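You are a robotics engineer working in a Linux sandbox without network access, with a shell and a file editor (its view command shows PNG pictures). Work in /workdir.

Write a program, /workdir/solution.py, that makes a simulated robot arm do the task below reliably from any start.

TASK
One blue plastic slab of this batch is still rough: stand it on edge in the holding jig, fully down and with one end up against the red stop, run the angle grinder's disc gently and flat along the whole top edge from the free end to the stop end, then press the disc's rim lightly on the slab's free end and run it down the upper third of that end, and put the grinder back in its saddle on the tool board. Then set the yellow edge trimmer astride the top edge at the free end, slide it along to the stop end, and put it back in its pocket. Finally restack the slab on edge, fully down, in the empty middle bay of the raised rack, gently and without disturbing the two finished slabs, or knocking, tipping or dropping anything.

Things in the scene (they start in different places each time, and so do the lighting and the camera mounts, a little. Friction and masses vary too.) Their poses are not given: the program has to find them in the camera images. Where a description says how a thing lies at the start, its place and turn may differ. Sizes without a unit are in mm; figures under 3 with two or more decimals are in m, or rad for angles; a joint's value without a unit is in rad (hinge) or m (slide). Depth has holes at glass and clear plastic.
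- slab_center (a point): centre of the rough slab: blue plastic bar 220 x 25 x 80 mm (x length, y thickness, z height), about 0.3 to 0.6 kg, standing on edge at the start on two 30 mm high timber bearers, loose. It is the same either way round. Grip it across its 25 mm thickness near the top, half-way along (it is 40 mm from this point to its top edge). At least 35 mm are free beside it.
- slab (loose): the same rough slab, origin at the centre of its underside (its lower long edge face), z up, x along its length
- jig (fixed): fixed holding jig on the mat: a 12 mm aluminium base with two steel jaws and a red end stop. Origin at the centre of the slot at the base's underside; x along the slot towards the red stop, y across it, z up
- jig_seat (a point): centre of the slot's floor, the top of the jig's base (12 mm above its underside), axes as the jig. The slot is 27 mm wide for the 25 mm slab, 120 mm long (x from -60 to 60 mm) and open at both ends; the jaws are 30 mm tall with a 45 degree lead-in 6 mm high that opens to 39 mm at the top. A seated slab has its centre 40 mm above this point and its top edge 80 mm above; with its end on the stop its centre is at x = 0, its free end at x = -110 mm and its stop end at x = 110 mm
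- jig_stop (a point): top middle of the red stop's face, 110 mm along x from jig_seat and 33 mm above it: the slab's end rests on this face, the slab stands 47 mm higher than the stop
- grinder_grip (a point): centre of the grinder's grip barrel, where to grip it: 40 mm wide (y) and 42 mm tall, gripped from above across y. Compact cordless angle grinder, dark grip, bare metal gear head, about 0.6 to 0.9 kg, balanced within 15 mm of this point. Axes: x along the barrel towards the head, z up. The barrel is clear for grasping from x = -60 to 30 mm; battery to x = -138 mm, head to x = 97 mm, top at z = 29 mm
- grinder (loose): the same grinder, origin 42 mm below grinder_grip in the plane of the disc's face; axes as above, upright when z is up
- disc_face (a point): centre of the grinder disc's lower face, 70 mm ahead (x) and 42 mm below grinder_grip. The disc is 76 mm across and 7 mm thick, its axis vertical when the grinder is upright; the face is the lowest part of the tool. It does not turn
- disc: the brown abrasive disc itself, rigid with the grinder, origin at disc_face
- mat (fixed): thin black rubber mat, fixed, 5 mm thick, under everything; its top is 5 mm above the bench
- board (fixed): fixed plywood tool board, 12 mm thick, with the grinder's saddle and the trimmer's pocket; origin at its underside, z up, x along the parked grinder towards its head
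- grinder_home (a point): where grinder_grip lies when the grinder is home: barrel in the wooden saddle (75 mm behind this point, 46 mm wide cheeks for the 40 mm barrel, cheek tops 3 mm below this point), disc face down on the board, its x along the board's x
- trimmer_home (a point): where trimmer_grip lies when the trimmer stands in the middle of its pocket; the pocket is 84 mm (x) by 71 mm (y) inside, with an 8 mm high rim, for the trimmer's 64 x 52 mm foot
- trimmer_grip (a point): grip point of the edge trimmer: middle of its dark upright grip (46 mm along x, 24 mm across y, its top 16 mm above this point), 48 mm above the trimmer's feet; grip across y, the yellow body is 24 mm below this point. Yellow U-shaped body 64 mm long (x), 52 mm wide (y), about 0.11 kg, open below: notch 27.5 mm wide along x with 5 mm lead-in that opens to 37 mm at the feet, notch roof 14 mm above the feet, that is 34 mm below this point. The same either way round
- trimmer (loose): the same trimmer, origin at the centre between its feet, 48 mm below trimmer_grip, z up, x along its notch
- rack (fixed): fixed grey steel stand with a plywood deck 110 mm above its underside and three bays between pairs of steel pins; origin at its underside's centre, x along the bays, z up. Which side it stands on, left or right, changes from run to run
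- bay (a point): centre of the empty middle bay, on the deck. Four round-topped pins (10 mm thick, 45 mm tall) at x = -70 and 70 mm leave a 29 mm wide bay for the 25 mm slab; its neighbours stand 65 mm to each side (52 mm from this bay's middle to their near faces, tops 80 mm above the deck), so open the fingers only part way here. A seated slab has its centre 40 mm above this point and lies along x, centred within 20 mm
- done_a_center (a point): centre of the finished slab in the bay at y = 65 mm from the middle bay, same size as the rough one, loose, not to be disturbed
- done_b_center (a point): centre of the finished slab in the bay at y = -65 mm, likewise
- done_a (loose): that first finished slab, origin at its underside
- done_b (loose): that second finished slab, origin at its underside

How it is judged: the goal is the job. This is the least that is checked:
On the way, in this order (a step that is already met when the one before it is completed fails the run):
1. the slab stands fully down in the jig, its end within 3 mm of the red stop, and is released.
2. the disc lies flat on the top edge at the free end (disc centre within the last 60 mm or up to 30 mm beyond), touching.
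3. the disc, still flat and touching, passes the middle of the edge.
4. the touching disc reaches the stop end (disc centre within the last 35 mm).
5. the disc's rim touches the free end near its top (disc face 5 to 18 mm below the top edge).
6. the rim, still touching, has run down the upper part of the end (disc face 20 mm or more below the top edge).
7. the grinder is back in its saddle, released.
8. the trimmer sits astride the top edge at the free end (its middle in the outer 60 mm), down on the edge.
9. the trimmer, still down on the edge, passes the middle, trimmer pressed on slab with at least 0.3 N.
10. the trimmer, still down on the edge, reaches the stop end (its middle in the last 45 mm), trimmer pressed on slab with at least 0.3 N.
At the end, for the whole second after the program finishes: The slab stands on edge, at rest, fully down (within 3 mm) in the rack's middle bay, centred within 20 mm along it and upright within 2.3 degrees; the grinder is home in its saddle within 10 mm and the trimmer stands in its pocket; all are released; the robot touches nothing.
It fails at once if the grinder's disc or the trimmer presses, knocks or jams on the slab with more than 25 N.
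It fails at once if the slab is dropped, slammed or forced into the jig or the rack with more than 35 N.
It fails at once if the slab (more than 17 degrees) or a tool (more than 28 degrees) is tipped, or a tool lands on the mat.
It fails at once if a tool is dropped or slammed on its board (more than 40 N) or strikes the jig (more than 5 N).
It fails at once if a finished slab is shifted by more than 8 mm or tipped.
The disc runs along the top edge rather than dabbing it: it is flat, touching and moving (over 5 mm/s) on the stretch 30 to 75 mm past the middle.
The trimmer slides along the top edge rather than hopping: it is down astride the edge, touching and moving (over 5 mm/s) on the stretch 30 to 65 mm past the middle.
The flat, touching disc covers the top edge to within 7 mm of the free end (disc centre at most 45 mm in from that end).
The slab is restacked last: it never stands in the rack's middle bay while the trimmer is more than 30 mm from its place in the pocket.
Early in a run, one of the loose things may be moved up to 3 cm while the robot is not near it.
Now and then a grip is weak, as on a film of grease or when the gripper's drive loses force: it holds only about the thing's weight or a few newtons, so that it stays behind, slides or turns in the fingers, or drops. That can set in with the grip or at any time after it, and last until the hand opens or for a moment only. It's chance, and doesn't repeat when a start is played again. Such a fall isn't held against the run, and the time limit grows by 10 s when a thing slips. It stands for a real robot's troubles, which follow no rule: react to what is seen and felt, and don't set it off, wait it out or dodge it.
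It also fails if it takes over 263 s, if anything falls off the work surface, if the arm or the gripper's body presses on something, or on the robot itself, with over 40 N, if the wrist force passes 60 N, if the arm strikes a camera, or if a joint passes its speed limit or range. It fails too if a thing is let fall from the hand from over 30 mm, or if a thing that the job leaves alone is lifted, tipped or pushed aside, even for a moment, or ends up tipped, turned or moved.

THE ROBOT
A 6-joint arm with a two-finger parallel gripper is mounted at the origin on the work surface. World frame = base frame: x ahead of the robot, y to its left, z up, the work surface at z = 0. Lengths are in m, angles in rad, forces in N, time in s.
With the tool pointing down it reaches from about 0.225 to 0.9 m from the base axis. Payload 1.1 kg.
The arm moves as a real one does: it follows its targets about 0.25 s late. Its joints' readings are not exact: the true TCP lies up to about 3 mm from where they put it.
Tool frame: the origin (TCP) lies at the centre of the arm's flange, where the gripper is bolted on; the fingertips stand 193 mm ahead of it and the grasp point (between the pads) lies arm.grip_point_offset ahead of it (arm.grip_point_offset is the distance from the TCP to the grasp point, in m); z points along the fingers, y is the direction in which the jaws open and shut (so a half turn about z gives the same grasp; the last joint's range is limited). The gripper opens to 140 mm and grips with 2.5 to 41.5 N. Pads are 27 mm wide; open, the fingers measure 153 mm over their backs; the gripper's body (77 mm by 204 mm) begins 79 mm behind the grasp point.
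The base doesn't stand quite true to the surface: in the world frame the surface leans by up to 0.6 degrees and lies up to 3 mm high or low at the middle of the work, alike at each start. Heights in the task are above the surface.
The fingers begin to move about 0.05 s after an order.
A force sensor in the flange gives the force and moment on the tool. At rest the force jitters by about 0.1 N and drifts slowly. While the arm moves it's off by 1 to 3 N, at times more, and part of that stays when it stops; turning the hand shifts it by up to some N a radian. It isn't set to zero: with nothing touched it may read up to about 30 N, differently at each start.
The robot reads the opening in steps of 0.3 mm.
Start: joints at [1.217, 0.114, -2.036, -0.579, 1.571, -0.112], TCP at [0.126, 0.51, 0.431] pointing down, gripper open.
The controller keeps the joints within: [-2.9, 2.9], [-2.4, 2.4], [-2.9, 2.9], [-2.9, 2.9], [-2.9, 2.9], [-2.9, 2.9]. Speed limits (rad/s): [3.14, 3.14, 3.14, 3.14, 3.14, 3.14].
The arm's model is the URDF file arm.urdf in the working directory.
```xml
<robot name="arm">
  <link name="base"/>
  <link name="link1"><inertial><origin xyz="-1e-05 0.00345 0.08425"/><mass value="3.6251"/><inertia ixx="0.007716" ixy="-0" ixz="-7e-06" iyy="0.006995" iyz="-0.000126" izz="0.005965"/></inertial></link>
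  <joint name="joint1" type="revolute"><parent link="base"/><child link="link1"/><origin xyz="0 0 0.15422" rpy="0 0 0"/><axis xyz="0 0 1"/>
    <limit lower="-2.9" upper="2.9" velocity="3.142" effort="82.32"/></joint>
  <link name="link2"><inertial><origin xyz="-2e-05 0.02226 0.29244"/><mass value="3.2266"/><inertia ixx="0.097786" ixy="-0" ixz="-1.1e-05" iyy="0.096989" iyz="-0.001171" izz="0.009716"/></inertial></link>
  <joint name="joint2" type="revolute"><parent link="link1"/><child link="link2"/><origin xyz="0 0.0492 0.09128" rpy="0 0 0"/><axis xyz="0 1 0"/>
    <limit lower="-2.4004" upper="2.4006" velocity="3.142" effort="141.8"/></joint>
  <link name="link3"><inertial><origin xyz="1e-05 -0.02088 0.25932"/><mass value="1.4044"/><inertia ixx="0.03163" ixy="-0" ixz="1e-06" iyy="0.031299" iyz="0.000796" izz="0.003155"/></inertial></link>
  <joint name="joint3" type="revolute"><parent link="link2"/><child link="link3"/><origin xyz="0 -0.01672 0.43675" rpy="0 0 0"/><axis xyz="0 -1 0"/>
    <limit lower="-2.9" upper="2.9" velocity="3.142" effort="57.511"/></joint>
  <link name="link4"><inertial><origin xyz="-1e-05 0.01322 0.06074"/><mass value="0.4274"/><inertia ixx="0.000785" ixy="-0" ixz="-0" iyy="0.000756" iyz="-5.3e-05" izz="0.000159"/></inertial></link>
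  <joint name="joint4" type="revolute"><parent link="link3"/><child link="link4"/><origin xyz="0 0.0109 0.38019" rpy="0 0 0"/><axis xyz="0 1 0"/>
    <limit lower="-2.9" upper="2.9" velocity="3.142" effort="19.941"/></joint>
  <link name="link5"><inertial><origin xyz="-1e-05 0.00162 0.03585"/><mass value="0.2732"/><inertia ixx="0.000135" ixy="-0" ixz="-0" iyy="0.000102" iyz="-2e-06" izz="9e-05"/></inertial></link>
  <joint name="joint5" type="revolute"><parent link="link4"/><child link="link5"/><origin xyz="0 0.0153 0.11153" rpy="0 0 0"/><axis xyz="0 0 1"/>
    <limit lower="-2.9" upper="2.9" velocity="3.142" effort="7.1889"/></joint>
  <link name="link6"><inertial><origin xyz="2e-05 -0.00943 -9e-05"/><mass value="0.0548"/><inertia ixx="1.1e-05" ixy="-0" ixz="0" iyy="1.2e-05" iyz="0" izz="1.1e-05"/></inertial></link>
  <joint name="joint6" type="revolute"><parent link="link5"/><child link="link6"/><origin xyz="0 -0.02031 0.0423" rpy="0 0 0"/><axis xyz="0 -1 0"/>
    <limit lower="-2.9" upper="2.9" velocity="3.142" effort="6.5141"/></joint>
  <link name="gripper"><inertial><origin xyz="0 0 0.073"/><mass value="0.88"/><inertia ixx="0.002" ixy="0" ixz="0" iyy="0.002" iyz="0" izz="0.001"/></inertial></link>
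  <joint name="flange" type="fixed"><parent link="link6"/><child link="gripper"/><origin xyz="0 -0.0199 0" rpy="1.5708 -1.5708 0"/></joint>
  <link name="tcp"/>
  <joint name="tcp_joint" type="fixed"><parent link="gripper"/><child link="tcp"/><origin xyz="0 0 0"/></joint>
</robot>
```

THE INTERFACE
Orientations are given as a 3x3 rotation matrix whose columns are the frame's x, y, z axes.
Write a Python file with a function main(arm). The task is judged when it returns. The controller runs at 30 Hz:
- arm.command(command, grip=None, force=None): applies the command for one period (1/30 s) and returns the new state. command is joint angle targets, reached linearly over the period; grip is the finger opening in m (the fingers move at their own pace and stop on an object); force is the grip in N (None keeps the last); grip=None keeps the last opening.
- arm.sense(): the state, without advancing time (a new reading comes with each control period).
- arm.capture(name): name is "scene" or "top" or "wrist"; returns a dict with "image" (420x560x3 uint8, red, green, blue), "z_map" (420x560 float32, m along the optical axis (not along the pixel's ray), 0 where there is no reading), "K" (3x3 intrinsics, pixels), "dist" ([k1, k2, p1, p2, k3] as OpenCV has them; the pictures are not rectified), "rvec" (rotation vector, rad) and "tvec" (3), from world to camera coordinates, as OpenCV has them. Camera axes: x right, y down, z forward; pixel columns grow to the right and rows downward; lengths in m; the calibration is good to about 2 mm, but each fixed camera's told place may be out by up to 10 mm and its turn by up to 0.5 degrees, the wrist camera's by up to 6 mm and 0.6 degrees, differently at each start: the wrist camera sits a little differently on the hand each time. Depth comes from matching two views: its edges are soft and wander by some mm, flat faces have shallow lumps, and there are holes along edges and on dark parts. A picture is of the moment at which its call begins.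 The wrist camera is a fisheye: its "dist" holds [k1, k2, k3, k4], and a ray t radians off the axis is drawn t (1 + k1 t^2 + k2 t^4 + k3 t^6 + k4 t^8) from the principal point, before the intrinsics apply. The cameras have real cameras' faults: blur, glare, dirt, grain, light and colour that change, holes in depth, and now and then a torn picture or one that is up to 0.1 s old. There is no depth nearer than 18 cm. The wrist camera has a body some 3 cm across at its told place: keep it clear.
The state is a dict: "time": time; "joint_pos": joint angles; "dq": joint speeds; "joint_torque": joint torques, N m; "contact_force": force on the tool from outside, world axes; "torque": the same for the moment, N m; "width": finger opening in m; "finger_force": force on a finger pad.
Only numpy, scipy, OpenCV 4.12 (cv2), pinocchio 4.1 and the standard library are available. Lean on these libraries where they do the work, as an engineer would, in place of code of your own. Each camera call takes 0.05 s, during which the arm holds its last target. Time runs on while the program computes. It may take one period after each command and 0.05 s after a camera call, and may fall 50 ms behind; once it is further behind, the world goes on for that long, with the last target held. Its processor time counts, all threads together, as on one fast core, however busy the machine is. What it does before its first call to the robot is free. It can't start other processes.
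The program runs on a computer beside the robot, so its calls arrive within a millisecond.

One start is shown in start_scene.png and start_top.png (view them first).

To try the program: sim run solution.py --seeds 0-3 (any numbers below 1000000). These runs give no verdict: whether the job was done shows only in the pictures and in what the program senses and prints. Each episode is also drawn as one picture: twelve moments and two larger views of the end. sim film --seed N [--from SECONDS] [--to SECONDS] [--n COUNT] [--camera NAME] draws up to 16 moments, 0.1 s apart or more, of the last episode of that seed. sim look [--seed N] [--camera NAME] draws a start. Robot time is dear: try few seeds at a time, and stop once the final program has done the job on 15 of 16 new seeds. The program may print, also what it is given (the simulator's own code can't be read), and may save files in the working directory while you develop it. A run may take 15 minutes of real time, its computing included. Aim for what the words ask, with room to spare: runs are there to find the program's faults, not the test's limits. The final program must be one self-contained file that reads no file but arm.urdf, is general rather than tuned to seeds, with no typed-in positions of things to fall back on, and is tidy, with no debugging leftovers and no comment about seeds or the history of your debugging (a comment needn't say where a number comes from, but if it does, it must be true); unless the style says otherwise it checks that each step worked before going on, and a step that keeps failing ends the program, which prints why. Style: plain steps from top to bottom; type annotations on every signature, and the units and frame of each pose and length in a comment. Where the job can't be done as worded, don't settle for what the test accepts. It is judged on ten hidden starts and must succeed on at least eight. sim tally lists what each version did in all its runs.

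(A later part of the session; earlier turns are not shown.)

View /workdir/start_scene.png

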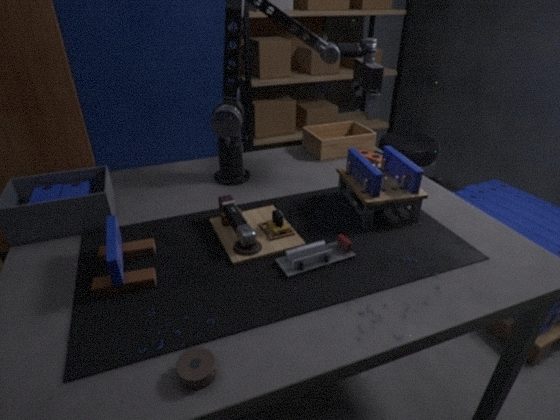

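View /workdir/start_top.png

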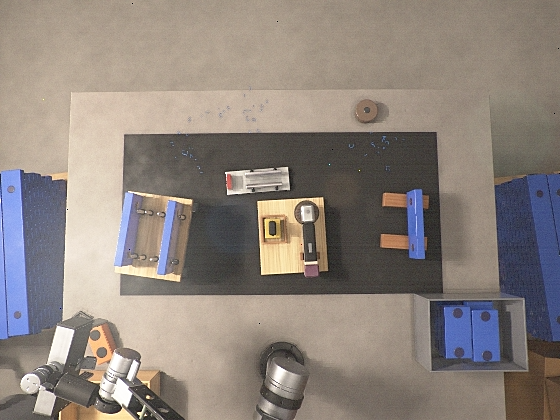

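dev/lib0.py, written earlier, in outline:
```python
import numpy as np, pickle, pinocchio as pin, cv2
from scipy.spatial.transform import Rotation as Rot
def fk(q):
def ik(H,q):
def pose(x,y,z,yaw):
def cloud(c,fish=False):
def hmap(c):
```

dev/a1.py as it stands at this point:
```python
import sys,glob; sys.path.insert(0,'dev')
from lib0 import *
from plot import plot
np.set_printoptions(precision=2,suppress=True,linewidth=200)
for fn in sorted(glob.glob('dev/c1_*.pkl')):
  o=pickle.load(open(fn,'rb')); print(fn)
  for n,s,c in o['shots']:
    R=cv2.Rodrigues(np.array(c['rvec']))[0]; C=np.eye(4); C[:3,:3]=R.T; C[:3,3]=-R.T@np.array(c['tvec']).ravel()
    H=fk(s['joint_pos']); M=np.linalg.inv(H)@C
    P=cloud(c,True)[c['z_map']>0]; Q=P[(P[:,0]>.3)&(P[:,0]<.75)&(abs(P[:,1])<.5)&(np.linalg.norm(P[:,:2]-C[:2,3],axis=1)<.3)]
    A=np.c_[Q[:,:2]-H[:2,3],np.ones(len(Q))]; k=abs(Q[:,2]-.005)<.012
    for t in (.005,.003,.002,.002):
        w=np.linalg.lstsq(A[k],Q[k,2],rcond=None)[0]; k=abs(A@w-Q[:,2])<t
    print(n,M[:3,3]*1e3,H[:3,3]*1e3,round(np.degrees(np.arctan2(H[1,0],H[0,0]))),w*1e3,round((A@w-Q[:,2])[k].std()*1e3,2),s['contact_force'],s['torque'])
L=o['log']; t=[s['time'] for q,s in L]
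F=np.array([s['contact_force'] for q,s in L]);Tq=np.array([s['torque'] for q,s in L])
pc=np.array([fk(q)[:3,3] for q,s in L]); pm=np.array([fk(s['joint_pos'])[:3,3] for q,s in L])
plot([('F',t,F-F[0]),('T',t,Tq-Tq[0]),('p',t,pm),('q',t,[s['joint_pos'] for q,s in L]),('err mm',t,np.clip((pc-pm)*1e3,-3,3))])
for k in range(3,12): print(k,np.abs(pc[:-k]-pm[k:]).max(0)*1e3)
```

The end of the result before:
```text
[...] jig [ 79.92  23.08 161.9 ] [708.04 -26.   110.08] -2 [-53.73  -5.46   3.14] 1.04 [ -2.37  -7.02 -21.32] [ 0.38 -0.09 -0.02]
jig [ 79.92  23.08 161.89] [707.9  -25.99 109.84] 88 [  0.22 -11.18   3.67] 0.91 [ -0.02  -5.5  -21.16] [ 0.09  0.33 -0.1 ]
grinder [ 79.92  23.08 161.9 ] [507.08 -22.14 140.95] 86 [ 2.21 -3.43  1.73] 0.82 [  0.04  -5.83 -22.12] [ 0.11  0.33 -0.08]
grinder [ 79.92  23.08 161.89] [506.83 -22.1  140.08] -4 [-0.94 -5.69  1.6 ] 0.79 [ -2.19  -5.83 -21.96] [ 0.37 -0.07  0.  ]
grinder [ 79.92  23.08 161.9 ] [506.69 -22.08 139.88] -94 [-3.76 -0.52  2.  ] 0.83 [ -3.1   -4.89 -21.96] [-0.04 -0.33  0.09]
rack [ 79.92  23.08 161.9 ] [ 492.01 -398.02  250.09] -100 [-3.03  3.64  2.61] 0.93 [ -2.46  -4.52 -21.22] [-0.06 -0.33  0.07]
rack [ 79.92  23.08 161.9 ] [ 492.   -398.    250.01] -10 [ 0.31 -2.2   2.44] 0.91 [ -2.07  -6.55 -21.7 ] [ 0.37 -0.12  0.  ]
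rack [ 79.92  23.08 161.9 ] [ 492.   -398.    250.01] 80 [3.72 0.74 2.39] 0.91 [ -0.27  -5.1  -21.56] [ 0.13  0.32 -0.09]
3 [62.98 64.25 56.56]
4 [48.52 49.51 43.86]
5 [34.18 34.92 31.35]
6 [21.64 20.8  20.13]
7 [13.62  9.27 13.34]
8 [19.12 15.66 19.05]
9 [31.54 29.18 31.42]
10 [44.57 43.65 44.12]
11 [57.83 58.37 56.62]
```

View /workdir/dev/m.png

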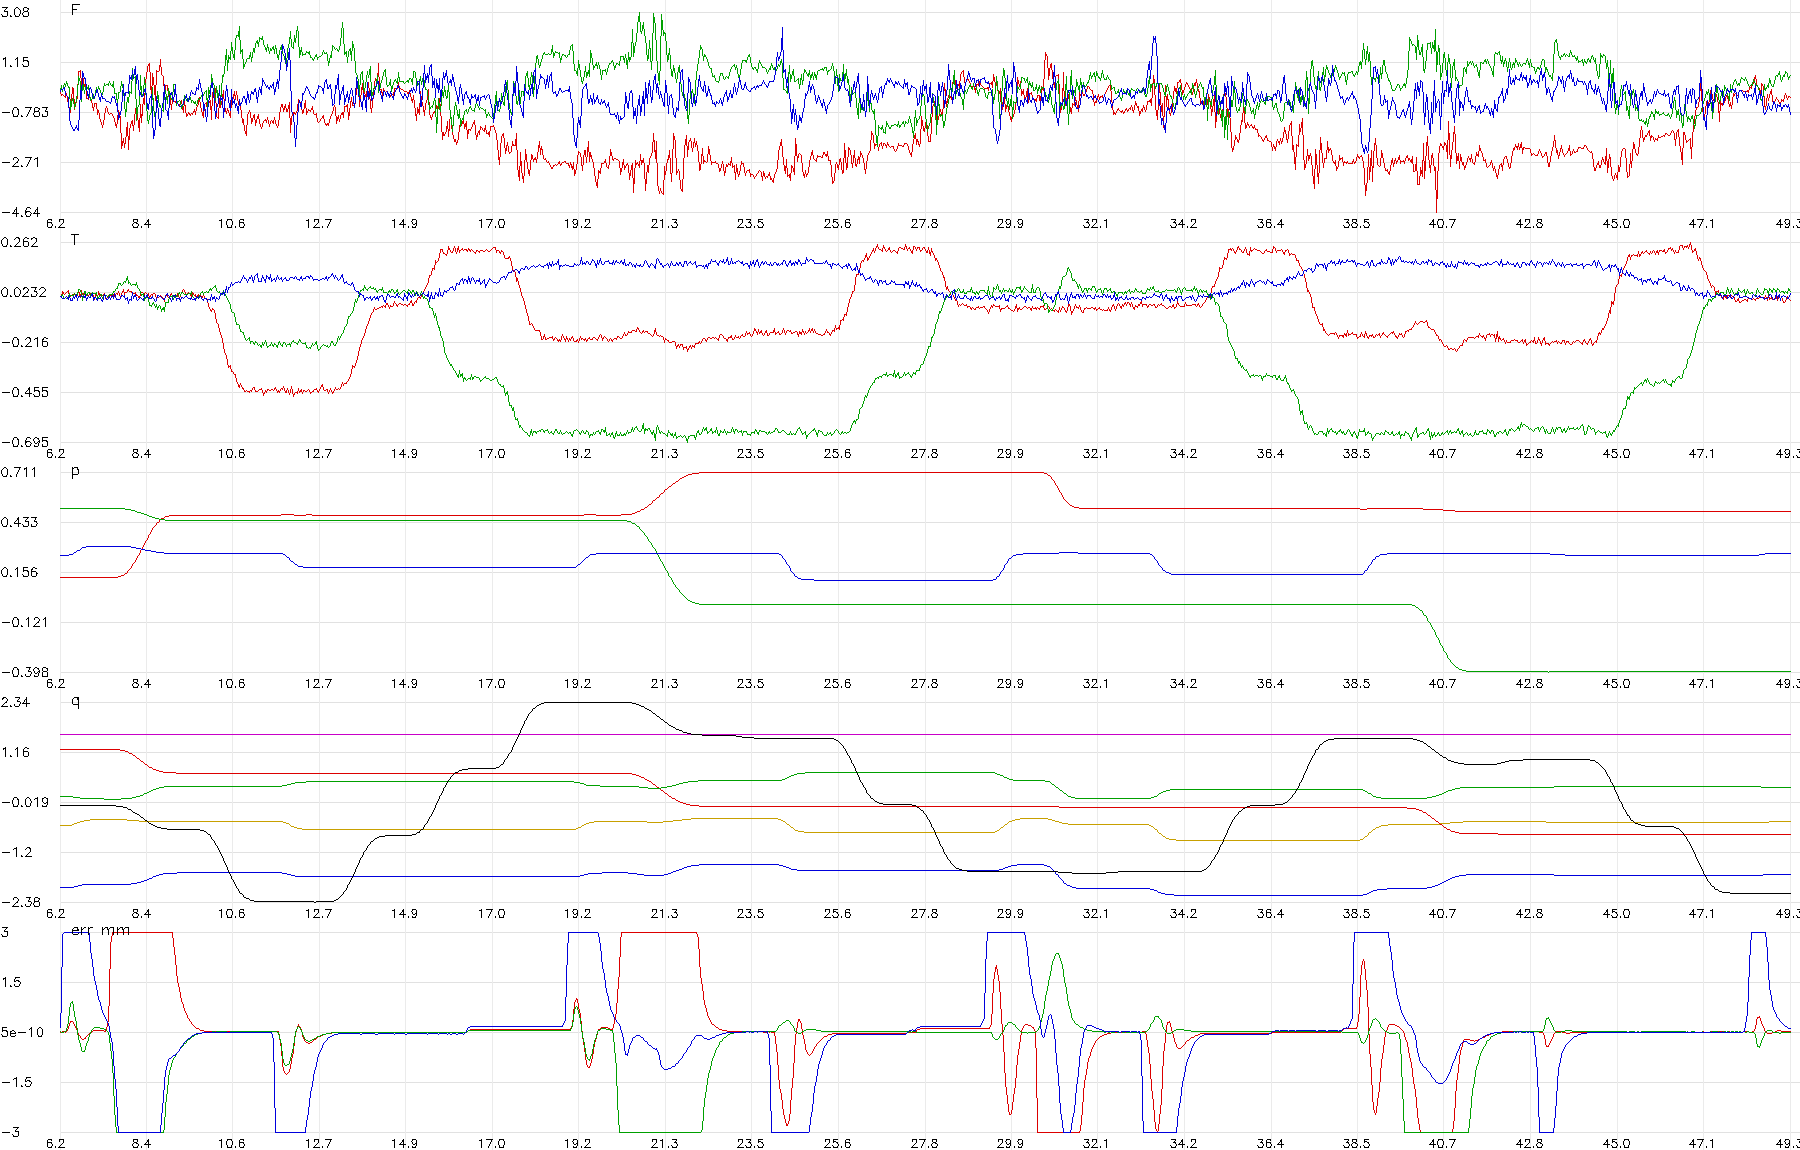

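```bash
cd /workdir; cat > dev/v3.py <<'E'
import sys; sys.path.insert(0,'dev')
from lib0 import *
o=pickle.load(open(sys.argv[1],'rb'))
def ortho(c,T,z,rx=150,ry=130,k=3):
    gx,gy=np.meshgrid(np.arange(-rx*k,rx*k)/k/1e3,-np.arange(-ry*k,ry*k)/k/1e3)
    P=np.stack([gx,gy,gx*0+z],-1).reshape(-1,3)@T[:3,:3].T+T[:3,3]
    uv=cv2.fisheye.projectPoints(P[None],np.array(c['rvec']),np.array(c['tvec']),np.array(c['K']),np.array(c['dist']))[0].reshape(*gx.shape,2).astype(np.float32)
    im=cv2.remap(c['image'][...,::-1].copy(),uv,None,cv2.INTER_CUBIC)
    for x in range(-140,141,20):
        cv2.putText(im,str(x),((x+rx)*k-10,12),0,.35,(0,255,0))
        for y in range(-120,121,20): cv2.circle(im,((x+rx)*k,(ry-y)*k),1,(0,200,0),-1)
    for y in range(-120,121,20): cv2.putText(im,str(y),(0,(ry-y)*k),0,.35,(0,255,0))
    return im
ims=[]
for a in sys.argv[2:]:
    i,z=map(int,a.split(':')); n,s,c=o['shots'][i]; x,y,yaw=o['P'][n]
    ims.append(ortho(c,pose(x,y,0,yaw),z/1e3))
cv2.imwrite('dev/m.png',np.vstack([np.hstack(ims[i:i+2]) for i in range(0,len(ims),2)]))
E
python dev/v3.py dev/c1_472026.pkl 6:16 8:14 11:112 9:14
```

View /workdir/dev/m.png

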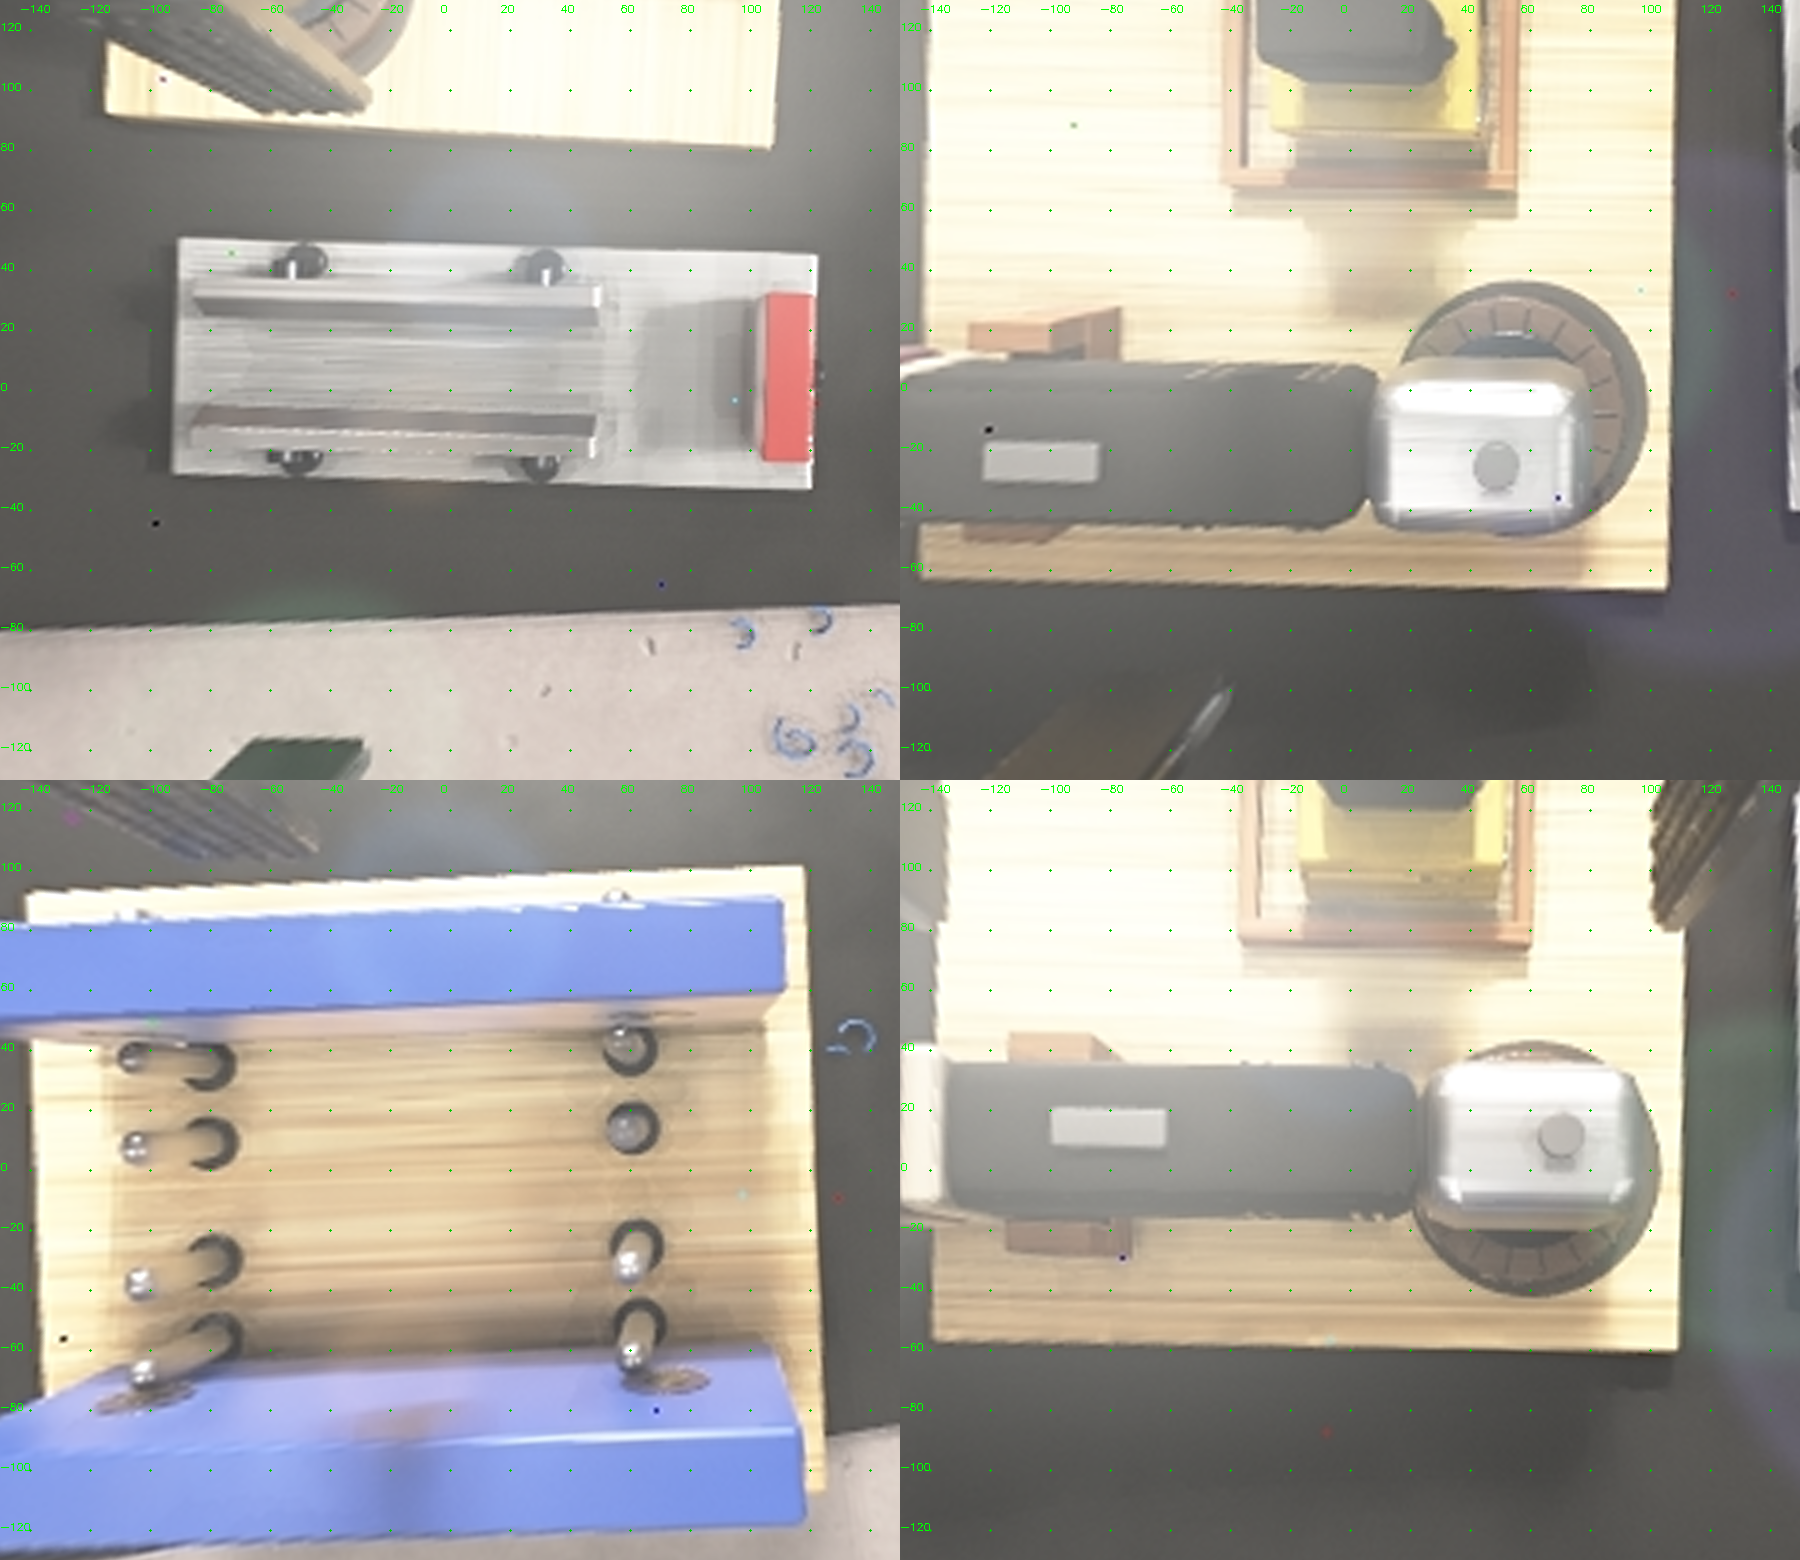

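```bash
cd /workdir; cat > dev/p_head.py <<'E'
from __future__ import annotations

from dataclasses import dataclass, replace
from typing import Any, Callable

import cv2
import numpy as np
import pinocchio as pin
from scipy.ndimage import map_coordinates
from scipy.optimize import least_squares
from scipy.spatial.transform import Rotation

cv2.setNumThreads(1)

Array = np.ndarray
Pose = np.ndarray  # 4x4 rigid transform, m; in the world frame unless a comment names another
MM = 0.001  # m


class Failed(Exception):
    """A step did not work; the message says why."""


# ---------------------------------------------------------------- poses

def pose(x: float = 0.0, y: float = 0.0, z: float = 0.0, yaw: float = 0.0) -> Pose:
    """A shift (m) and a turn about z (rad)."""
    return twist(np.array([x, y, z, 0.0, 0.0, yaw]))


def twist(step: Array) -> Pose:
    """A shift (m) and a rotation vector (rad) as a pose."""
    out = np.eye(4)
    out[:3, :3] = pin.exp3(step[3:])
    out[:3, 3] = step[:3]
    return out


def inv(frame: Pose) -> Pose:
    return np.linalg.inv(frame)


def apply(frame: Pose, points: Array) -> Array:
    """Points (m) given in `frame`, expressed in that frame's parent."""
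    return points @ frame[:3, :3].T + frame[:3, 3]


def yaw_of(frame: Pose) -> float:
    """Heading of the frame's x axis, rad."""
    return float(np.arctan2(frame[1, 0], frame[0, 0]))


def tilt_of(frame: Pose) -> float:
    """Angle between the frame's z axis and its parent's, rad."""
    return float(np.arccos(np.clip(frame[2, 2], -1.0, 1.0)))


def wrap(angle: float) -> float:
    return (angle + np.pi) % (2 * np.pi) - np.pi

E
cat > dev/p_vis.py <<'E'

# ---------------------------------------------------------------- shapes of the things

@dataclass(frozen=True)
class Shape:
    """What a thing looks like from above. Lengths in m, in the thing's own frame."""
    name: str
    boxes: Array  # rows x0, x1, y0, y1, z0, z1, lowest top first; the first is the floor around it
    outline: Array  # rows x, y, outward normal x, y, z0, z1, shade


BRIGHT, DARK, COLOURED = 1, -1, 0  # shade: how the inside of an outline differs from the outside


def boxes(*rows: tuple[float, ...]) -> Array:
    """Boxes written in mm, returned in m."""
    return np.array(rows, float) * MM


def sides(box: tuple[float, ...], shade: int, corner: float = 4.0) -> Array:
    """Outline points round a box (mm), leaving out `corner` mm at each corner."""
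    x0, x1, y0, y1, z0, z1 = box
    xs = np.linspace(x0 + corner, x1 - corner, 30)
    ys = np.linspace(y0 + corner, y1 - corner, int(np.clip((y1 - y0) / 3, 6, 30)))
    rows = [(x, y, 0, n) for x in xs for y, n in ((y0, -1), (y1, 1))]
    rows += [(x, y, n, 0) for y in ys for x, n in ((x0, -1), (x1, 1))]
    return np.array([(x * MM, y * MM, nx, ny, z0 * MM, z1 * MM, shade) for x, y, nx, ny in rows])


def circle(x: float, y: float, radius: float, z0: float, z1: float, shade: int) -> Array:
    """Outline points round an upright cylinder (mm)."""
    turns = np.linspace(0, 2 * np.pi, 32, endpoint=False)
    return np.array([((x + radius * c) * MM, (y + radius * s) * MM, c, s, z0 * MM, z1 * MM, shade)
                     for c, s in zip(np.cos(turns), np.sin(turns))])


# Sizes that the task does not give were measured in wrist camera pictures.
JIG_BASE = (-75, 135, -38, 38, 0, 12)
JIG = Shape("jig",
            boxes((-100, 160, -60, 60, -5, 0), JIG_BASE, (-60, 60, 14, 27, 12, 41), (-60, 60, -27, -14, 12, 41),
                  (110, 126, -25, 25, 12, 45)),
            sides(JIG_BASE, BRIGHT))
BOARD_PLATE = (-125, 125, -112, 112, 0, 12)
BOARD = Shape("tool board", boxes((-145, 145, -132, 132, -5, 0), BOARD_PLATE), sides(BOARD_PLATE, BRIGHT))
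RACK_DECK = (-130, 130, -100, 100, 98, 110)
RACK_PINS = [(x, y) for x in (-70, 70) for y in (-19.5, 19.5)]
RACK = Shape("rack",
             boxes((-155, 155, -125, 125, -5, 0), RACK_DECK,
                   *[(x - 4, x + 4, y - 4, y + 4, 110, 153) for x, y in RACK_PINS],
                   (-110, 110, 52.5, 77.5, 110, 190), (-110, 110, -77.5, -52.5, 110, 190)),
             np.vstack([sides(RACK_DECK, BRIGHT)] + [circle(x, y, 9, 110, 112, DARK) for x, y in RACK_PINS]))
SLAB_BODY = (-110, 110, -12.5, 12.5, 0, 80)
SLAB = Shape("slab", boxes((-135, 135, -45, 45, -35, -30), SLAB_BODY), sides(SLAB_BODY, COLOURED))
GRINDER = Shape("grinder",
                boxes((-150, 125, -50, 50, -5, 0), (45, 100, -30, 30, 0, 8), (-95, 38, -20, 20, 21, 63),
                      (40, 97, -22, 22, 21, 66), (-138, -95, -22, 22, 15, 71)),
                np.vstack([sides((-60, 25, -20, 20, 30, 54), DARK)[:60], circle(70, 0, 38, 0, 7, DARK)]))
TRIMMER_GRIP = (-23, 23, -12, 12, 24, 64)
TRIMMER = Shape("trimmer", boxes((-55, 55, -50, 50, -5, 0), (-32, 32, -26, 26, 0, 24), TRIMMER_GRIP),
                sides((-23, 23, -12, 12, 30, 60), DARK, corner=7))
# What the open hand hides from the wrist camera, in the hand frame.
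HAND_BOXES = boxes((-42, 42, -106, 106, 72, 180), (-20, 20, 62, 85, -18, 80), (-20, 20, -85, -62, -18, 80))


def top_points(shape: Shape, spacing: float, inset: float = 0.0) -> Array:
    """Points (m, shape frame) about `spacing` apart on the faces seen from above, `inset` from their edges."""
    points = np.empty((0, 3))
    for x0, x1, y0, y1, _, z in shape.boxes:
        px, py = points[:, 0], points[:, 1]
        points = points[(px < x0 - inset) | (px > x1 + inset) | (py < y0 - inset) | (py > y1 + inset)]
        xs, ys = (np.linspace(a + inset, b - inset, 2 * max(2, round((b - a) / spacing)) + 1)[1::2]
                  for a, b in ((x0, x1), (y0, y1)))
        points = np.vstack([points, np.stack(np.meshgrid(xs, ys, z), -1).reshape(-1, 3)])
    return points


def hidden(eye: Array, points: Array, solids: Array) -> Array:
    """Which points lie behind one of the boxes, seen from the eye (all in m, in one frame)."""
    rays = (points - eye)[:, None, :] + 1e-12
    near, far = (solids[:, 0::2] - eye) / rays, (solids[:, 1::2] - eye) / rays
    enter, leave = np.minimum(near, far).max(2), np.maximum(near, far).min(2)
    return ((enter < leave) & (enter > 0) & (enter < 0.985)).any(1)


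# ---------------------------------------------------------------- pictures

@dataclass
class View:
    """A picture with its depth."""
    image: Array  # red, green, blue
    depth: Array  # m along the optical axis, 0 where unknown
    matrix: Array
    distortion: Array
    camera: Pose  # as told, before any correction
    hand: Pose

    def project(self, points: Array) -> Array:
        """Pixels of points (m, camera frame) in a wrist picture."""
        return cv2.fisheye.projectPoints(points.reshape(1, -1, 3), np.zeros(3), np.zeros(3),
                                         self.matrix, self.distortion)[0].reshape(-1, 2)

    def rays(self, pixels: Array) -> Array:
        """Directions (camera frame, z = 1) of pixels."""
        undistort = cv2.fisheye.undistortPoints if len(self.distortion) == 4 else cv2.undistortPoints
        flat = undistort(pixels.reshape(-1, 1, 2).astype(float), self.matrix, self.distortion).reshape(-1, 2)
        return np.c_[flat, np.ones(len(flat))]

    def cloud(self) -> tuple[Array, Array]:
        """All measured points (m, camera frame) and their colours."""
        rows, columns = np.nonzero(self.depth)
        return self.rays(np.c_[columns, rows]) * self.depth[rows, columns, None], self.image[rows, columns]


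def merge(shots: list[dict], hand: Pose) -> View:
    """The median of three pictures taken at rest, which drops a torn one."""
    def median(key: str) -> Array:
        a, b, c = (shot[key] for shot in shots)
        return np.maximum(np.minimum(a, b), np.minimum(np.maximum(a, b), c))
    last = shots[-1]
    camera = inv(twist(np.r_[np.ravel(last["tvec"]), np.ravel(last["rvec"])]))
    return View(median("image").astype(np.float32), median("z_map"), np.array(last["K"], float),
                np.array(last["dist"], float), camera, hand)


class Relief:
    """Heights of a point cloud on a grid in the xy plane of its frame, m."""

    def __init__(self, points: Array, cell: float, reach: float) -> None:
        self.cell, self.reach = cell, reach
        self.size = round(2 * reach / cell) + 1
        self.heights = np.full(self.size ** 2, -np.inf, np.float32)
        points = points[np.abs(points[:, :2]).max(1) < reach - 2 * cell]
        np.maximum.at(self.heights, self.index(points[:, 0], points[:, 1]), points[:, 2].astype(np.float32))

    def index(self, x: Array, y: Array) -> Array:
        i, j = (np.clip(((v + self.reach) / self.cell + 0.5).astype(np.int32), 0, self.size - 1) for v in (x, y))
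        return i * self.size + j

    def search(self, model: Array, places: Array, yaws: Array, tolerance: float) -> tuple[Pose, float]:
        """The place (x, y) and yaw at which the model's points fit best, and the share of them that misfit."""
        best, lowest = np.eye(4), np.inf
        for yaw in yaws:
            turned = apply(pose(yaw=yaw), model).astype(np.float32)
            found = self.heights[self.index(places[:, :1] + turned[:, 0], places[:, 1:] + turned[:, 1])]
            misfit = np.where(np.isinf(found), 0.5, np.minimum(np.abs(found - turned[:, 2]) / tolerance, 1)).mean(1)
            if misfit.min() < lowest:
                best, lowest = pose(*places[misfit.argmin()], yaw=yaw), float(misfit.min())
        return best, lowest


def grid(half_width: float, step: float) -> Array:
    """Places (x, y in m) in a square round the origin."""
    ticks = np.arange(-half_width, half_width + step / 2, step, dtype=np.float32)
    return np.stack(np.meshgrid(ticks, ticks), -1).reshape(-1, 2)


def match_relief(shape: Shape, guess: Pose, view: View, mount: Pose, spread: float, turn: float) -> Pose:
    """The thing's pose to about 2 mm from the depth alone, within `spread` (m) and `turn` (rad) of the guess."""
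    points = apply(inv(guess) @ view.camera @ mount, view.cloud()[0])
    relief = Relief(points, 2 * MM, 0.25 + spread)
    span = np.ptp(shape.boxes[0, :2])
    rough, _ = relief.search(top_points(shape, span / 25), grid(spread, 4 * MM),
                             np.arange(-turn, turn + 0.01, 0.05), 15 * MM)
    fine, _ = relief.search(top_points(shape, span / 70), rough[:2, 3] + grid(6 * MM, 1 * MM),
                            yaw_of(rough) + np.arange(-0.05, 0.051, 0.0125), 15 * MM)
    tops = apply(fine, top_points(shape, span / 40, 2 * MM))
    rise = relief.heights[relief.index(tops[:, 0], tops[:, 1])] - tops[:, 2]
    rise = rise[np.abs(rise) < 15 * MM]
    if len(rise) < 20:
        raise Failed(f"the {shape.name} is not where it was expected")
    return guess @ fine @ pose(z=float(np.median(rise)))


@dataclass
class Sighting:
    """Outline and face measurements of one thing in one wrist picture."""
    camera: Pose  # as told
    edge_rays: Array  # camera frame
    edge_points: Array  # m, thing's frame
    edge_normals: Array  # thing's frame
    face_points: Array  # m, camera frame
    face_heights: Array  # m, thing's frame

    def errors(self, thing: Pose, mount: Pose) -> tuple[Array, Array]:
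        """Sideways errors of the outline and height errors of the faces, m."""
        camera = inv(thing) @ self.camera @ mount
        rays, eye = self.edge_rays @ camera[:3, :3].T, camera[:3, 3]
        hits = eye + rays * ((self.edge_points[:, 2] - eye[2]) / rays[:, 2])[:, None]
        return (((hits - self.edge_points) * self.edge_normals).sum(1),
                apply(camera, self.face_points)[:, 2] - self.face_heights)

    def residuals(self, thing: Pose, mount: Pose) -> Array:
        """The errors in units of their usual scatter."""
        edges, faces = self.errors(thing, mount)
        return np.r_[edges / (0.5 * MM), faces / (1.5 * MM)]


def sight(shape: Shape, thing: Pose, view: View, mount: Pose, window: float) -> Sighting:
    """Measure the outline and faces within `window` (m) of where the pose `thing` puts them."""
    camera = inv(thing) @ view.camera @ mount
    eye, to_camera, to_hand = camera[:3, 3], inv(camera), inv(view.hand) @ thing

    def in_sight(points: Array) -> Array:
        pixels = view.project(apply(to_camera, points))
        return ((np.abs(pixels - view.matrix[:2, 2]) < 190).all(1) & ~hidden(eye, points, shape.boxes[1:])
                & ~hidden(apply(to_hand, eye), apply(to_hand, points), HAND_BOXES))

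    # A side that faces the camera ends at its lower edge, any other at its upper edge.
    line = shape.outline
    facing = ((eye[:2] - line[:, :2]) * line[:, 2:4]).sum(1) > 0
    points = np.c_[line[:, :2], np.where(facing, line[:, 4], line[:, 5])]
    normals = np.c_[line[:, 2:4], np.zeros(len(line))]
    seen = in_sight(points + 2 * MM * normals) & in_sight(points + 0.1 * MM * normals)
    points, normals, shade = points[seen], normals[seen], line[seen, 6]
    if len(points) < 20:
        raise Failed(f"the {shape.name} is out of the wrist camera's sight")

    offsets = np.arange(-window - 1 * MM, window + 1.1 * MM, 0.25 * MM)
    pixels = view.project(apply(to_camera, points[:, None] + offsets[:, None] * normals[:, None]))
    profile = np.stack([map_coordinates(view.image[..., k], pixels.T[::-1], order=1) for k in range(3)], -1)
    profile = profile.reshape(len(points), len(offsets), 3)
    step = profile[:, :-8] - profile[:, 8:]
    contrast = np.where(shade[:, None] == COLOURED, np.abs(step).mean(2), shade[:, None] * step.mean(2))
    peak, at = contrast.max(1), contrast.argmax(1)
    near_peak = np.abs(np.arange(contrast.shape[1]) - at[:, None]) <= 6
    weights = np.maximum(contrast - 0.7 * peak[:, None], 1e-9) * near_peak
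    shift = weights @ offsets[4:-4] / weights.sum(1)
    good = (peak > 12) & (at > 0) & (at < contrast.shape[1] - 1)
    edges = apply(to_camera, points + shift[:, None] * normals)

    tops = top_points(shape, np.ptp(shape.boxes[0, :2]) / 25, 3 * MM)
    tops = tops[in_sight(tops)]
    pixels = np.round(view.project(apply(to_camera, tops))).astype(int)
    measured = view.rays(pixels) * view.depth[pixels[:, 1], pixels[:, 0], None]
    level = np.abs(apply(camera, measured)[:, 2] - tops[:, 2]) < window + 1 * MM
    return Sighting(view.camera, edges[good], points[good], normals[good], measured[level], tops[level, 2])


def solve(residuals: Callable[[Array], Array], prior: Array) -> Array:
    """Robust least squares from zero; `prior` is how far each unknown is expected to be from zero."""
    result = least_squares(lambda u: np.r_[residuals(u * prior), 0.3 * u], np.zeros(len(prior)),
                           loss="cauchy", max_nfev=25)
    return result.x * prior


def fit(shape: Shape, guess: Pose, view: View, mount: Pose, spread: float, turn: float) -> tuple[Pose, Sighting]:
    """The thing's pose from one wrist picture; `mount` corrects the told camera pose (camera frame)."""
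    thing = match_relief(shape, guess, view, mount, spread, turn)
    for window in (4 * MM, 3 * MM, 2 * MM):
        seen = sight(shape, thing, view, mount, window)
        thing = thing @ twist(solve(lambda u: seen.residuals(thing @ twist(u), mount),
                                    np.array([3 * MM] * 3 + [0.01, 0.01, 0.03])))
    edges, faces = seen.errors(thing, mount)
    if (np.abs(edges) < 1.2 * MM).sum() < 30 or (np.abs(faces) < 2 * MM).sum() < 20:
        raise Failed(f"the {shape.name} does not match its shape in the wrist picture")
    return thing, seen


def calibrate(sightings: list[Sighting], thing: Pose) -> tuple[Pose, Pose]:
    """The wrist camera's mounting error (camera frame) and the pose of a fixed thing seen from several sides."""
    prior = np.array([3 * MM] * 3 + [0.006] * 3 + [20 * MM] * 3 + [0.03] * 3)
    found = solve(lambda u: np.concatenate([s.residuals(thing @ twist(u[6:]), twist(u[:6])) for s in sightings]),
                  prior)
    return twist(found[:6]), thing @ twist(found[6:])


def survey(view: View) -> tuple[Pose, Array, Array]:
    """The mat's top (as a frame near the world's), and the top camera's points (m, that frame) and colours."""
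    points, colours = view.cloud()
    points = apply(view.camera, points)
    within = (np.hypot(points[:, 0], points[:, 1]) < 0.95) & (points[:, 0] > 0.1)
    points, colours = points[within], colours[within]
    low = np.abs(points[:, 2]) < 40 * MM
    mat = points[low & (colours.sum(1) < np.percentile(colours[low].sum(1), 25))][::5]
    plane = least_squares(lambda p: mat[:, :2] @ p[:2] + p[2] - mat[:, 2], np.zeros(3),
                          loss="cauchy", f_scale=3 * MM).x
    frame = twist(np.array([0, 0, plane[2], plane[1], -plane[0], 0]))
    return frame, apply(inv(frame), points), colours


def find(shape: Shape, base: float, relief: Relief, marks: Array, mark: Array) -> tuple[Pose, float]:
    """A thing's rough pose in the survey's frame, and its misfit.

    Its origin is `base` (m) above the mat, and its point `mark` (m, own frame) is among the points `marks`.
    """
    marks = marks[np.abs(marks[:, 2] - base - mark[2]) < 14 * MM]
    if not len(marks):
        raise Failed(f"the top camera does not see the {shape.name}")
    places = (np.unique(np.round(marks[:, :2] / (6 * MM)), axis=0) * 6 * MM).astype(np.float32)
    model = top_points(shape, np.ptp(shape.boxes[0, :2]) / 22) - [mark[0], mark[1], -base]
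    found, misfit = relief.search(model, places, np.arange(-np.pi, np.pi, 0.06), 20 * MM)
    return found @ pose(-mark[0], -mark[1], base), misfit
E
cat > dev/a2.py <<'E'
import sys,glob,time,pickle; sys.path.insert(0,'dev')
import lib0
exec(open('dev/p_head.py').read().replace('from __future__ import annotations','')+open('dev/p_vis.py').read())
np.set_printoptions(precision=2,suppress=True,linewidth=200)
def show(T): return f"{T[:3,3]*1e3} yaw {np.degrees(yaw_of(T)):.2f} tilt {T[:2,2]*1e3}"
def sidestats(s,T,M):
    e,f=s.errors(T,M); o=[]
    for n in ((-1,0),(1,0),(0,-1),(0,1)):
        k=(s.edge_normals[:,:2]@n>.99); o.append(f"{np.median(e[k])*1e3:5.2f}({k.sum()})" if k.any() else '-')
    return ' '.join(o)+f' sd {np.median(abs(e))*1.5e3:.2f} | '+' '.join(f"{h*1e3:.0f}:{np.median(f[s.face_heights==h])*1e3:.2f}" for h in np.unique(s.face_heights))
if __name__=='__main__':
 for fn in sorted(glob.glob('dev/c1_*.pkl')):
  o=pickle.load(open(fn,'rb')); print(fn)
  t=time.time(); fr,pts,col=survey(merge([o['top']]*3,np.eye(4))); rel=Relief(pts,4*MM,1.0)
  blue=pts[col[:,2]>1.25*col[:,0]+10]; red=pts[col[:,0]>1.3*col[:,1]+10]
  G={}
  for sh,b,mk,m in ((JIG,0,red,(.118,0,.042)),(RACK,0,blue,(0,.065,.19)),(SLAB,.03,blue,(0,0,.08)),(GRINDER,.012,pts,(0,0,.063)),(TRIMMER,.012,pts,(0,0,.06))):
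    T,e=find(sh,b,rel,mk,np.array(m)); G[sh.name]=fr@T; print(sh.name,show(fr@T),round(e,3),round(time.time()-t,2))
  G['tool board']=G['grinder']@pose(-.015,.05,-.012)
  V={}
  for n,s,c in o['shots']: V.setdefault(n,[]).append(merge([c]*3,lib0.fk(s['joint_pos'])))
  M=np.eye(4)
  for sh,n in ((JIG,'jig'),(BOARD,'grinder'),(RACK,'rack'),(SLAB,'slab'),(GRINDER,'grinder'),(TRIMMER,'grinder')):
    S=[]; t=time.time()
    for v in V[n]:
      try: T,s=fit(sh,G[sh.name],v,M,.032,.15); S.append(s); print('  ',sh.name,show(T),sidestats(s,T,M), show(inv(B)@T) if sh.name in('grinder','trimmer') else '')
      except Failed as e: print(e)
    if n in('jig','rack','slab') or sh is BOARD:
      M1,T=calibrate(S,T); print(sh.name,'mount',M1[:3,3]*1e3,pin.log3(M1[:3,:3])*1e3,show(T),round(time.time()-t,2))
      for s in S: print('        ',sidestats(s,T,M1))
      if sh is JIG: M=M1
      if sh is BOARD: B=T
E
OMP_NUM_THREADS=1 python dev/a2.py
```

```text
dev/c1_420069.pkl
jig [680.17 -75.94   5.68] yaw 88.14 tilt [-3.71  1.45] 0.251 0.39
rack [ 524.1  -415.12    5.59] yaw -176.56 tilt [-3.71  1.45] 0.39 0.81
slab [527.89 396.04  34.43] yaw -69.99 tilt [-3.71  1.45] 0.38 0.96
grinder [437.95  60.02  16.59] yaw 2.20 tilt [-3.71  1.45] 0.289 1.44
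trimmer [455.95 180.02  16.48] yaw 5.64 tilt [-3.71  1.45] 0.331 2.48
   jig [670.79 -80.8    4.94] yaw 92.15 tilt [14.68  5.56] - -0.05(25) -1.46(1) -0.01(21) sd 0.17 | 0:-0.14 12:0.07 41:0.39 45:0.28 
   jig [668.21 -79.17   4.55] yaw 91.87 tilt [ 1.65 -8.17] - -0.00(3)  0.03(30) - sd 0.21 | 0:-0.06 12:0.14 41:0.43 45:-0.27 
   jig [674.64 -77.95   4.64] yaw 92.03 tilt [-11.04  -0.6 ] -0.01(25) -  0.03(15) - sd 0.16 | 0:-0.22 12:-0.01 41:0.35 
jig mount [-1.35 -3.07 -1.15] [ 3.22 11.18  1.24] [672.63 -81.98   5.05] yaw 92.10 tilt [2.   2.17] 0.94
         -  5.28(25) -1.29(1) -0.18(21) sd 7.36 | 0:-0.13 12:0.04 41:0.38 45:0.28
         -  0.77(3) -0.16(30) - sd 0.42 | 0:-0.12 12:-0.01 41:0.33 45:-0.49
          0.08(25) -  0.11(15) - sd 0.18 | 0:-0.21 12:-0.06 41:0.33
   tool board [419.16 109.41   3.79] yaw 2.27 tilt [0.39 4.89] -0.63(8) -0.15(16) -0.03(30) - sd 0.21 | 0:-0.18 12:0.15 
   tool board [421.58 107.97   3.94] yaw 2.30 tilt [1.7  5.84] - -0.00(30)  0.01(19)  0.14(15) sd 0.22 | 0:-0.35 12:0.00 
   tool board [423.64 110.8    3.69] yaw 2.29 tilt [0.3  4.57] -0.19(20) -0.07(19) -  0.03(30) sd 0.29 | 0:-0.02 12:0.11 
tool board mount [-3.1  -2.58 -0.82] [3.51 9.61 5.39] [421.25 110.18   3.56] yaw 2.04 tilt [-0.37  4.99] 1.5
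         -0.74(8)  0.00(16)  0.11(30) - sd 0.34 | 0:-0.17 12:0.16
         - -0.21(30) -0.04(19)  0.22(15) sd 0.28 | 0:-0.34 12:0.12
         -0.38(20)  0.04(19) -  0.11(30) sd 0.35 | 0:-0.18 12:0.08
   rack [ 518.78 -418.37    5.4 ] yaw -175.94 tilt [ 4.   -0.19]  0.17(2)  0.14(27) -0.51(1) -0.08(2) sd 0.24 | 110:-0.14 153:1.54 190:-0.20 
   rack [ 516.94 -420.16    5.6 ] yaw -175.86 tilt [ 0.75 -1.76] -0.05(16) -0.07(16) -0.34(1) -0.05(4) sd 0.28 | 0:0.64 110:-0.23 153:2.05 190:-0.21 
   rack [ 519.92 -422.99    5.48] yaw -175.88 tilt [-4.72 -0.59]  0.29(31)  0.09(2) -0.22(2) -0.38(1) sd 0.41 | 110:-0.18 153:1.74 190:-0.24 
   rack [ 521.64 -420.75    5.64] yaw -175.89 tilt [-0.9 -0.3] -0.02(16) -0.24(16) -0.25(4)  0.27(2) sd 0.25 | 0:0.32 110:-0.23 153:1.14 190:-0.22 
rack mount [-3.46 -3.79 -0.87] [ 1.8  10.62  3.2 ] [ 519.32 -420.54    5.26] yaw -176.02 tilt [-0.45 -0.81] 1.98
          0.05(2)  0.29(27) -0.50(1) -0.09(2) sd 0.33 | 110:-0.27 153:1.56 190:-0.21
         -0.02(16) -0.15(16) -0.19(1) -0.30(4) sd 0.42 | 0:0.34 110:-0.25 153:2.01 190:-0.36
          0.49(31) -0.07(2) -0.35(2) -0.25(1) sd 0.47 | 110:-0.10 153:1.81 190:-0.26
         -0.01(16) -0.23(16) -0.34(4)  0.36(2) sd 0.30 | 0:0.13 110:-0.22 153:1.25 190:-0.31
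the slab is out of the wrist camera's sight
the slab does not match its shape in the wrist picture
the slab does not match its shape in the wrist picture
the slab does not match its shape in the wrist picture
Traceback (most recent call last):
  File "/workdir/dev/a2.py", line 29, in <module>
    M1,T=calibrate(S,T); print(sh.name,'mount',M1[:3,3]*1e3,pin.log3(M1[:3,:3])*1e3,show(T),round(time.time()-t,2))
         ~~~~~~~~~^^^^^
  File "<string>", line 322, in calibrate
  File "<string>", line 301, in solve
  File "<string>", line 301, in <lambda>
  File "<string>", line 322, in <lambda>
ValueError: need at least one array to concatenate
```

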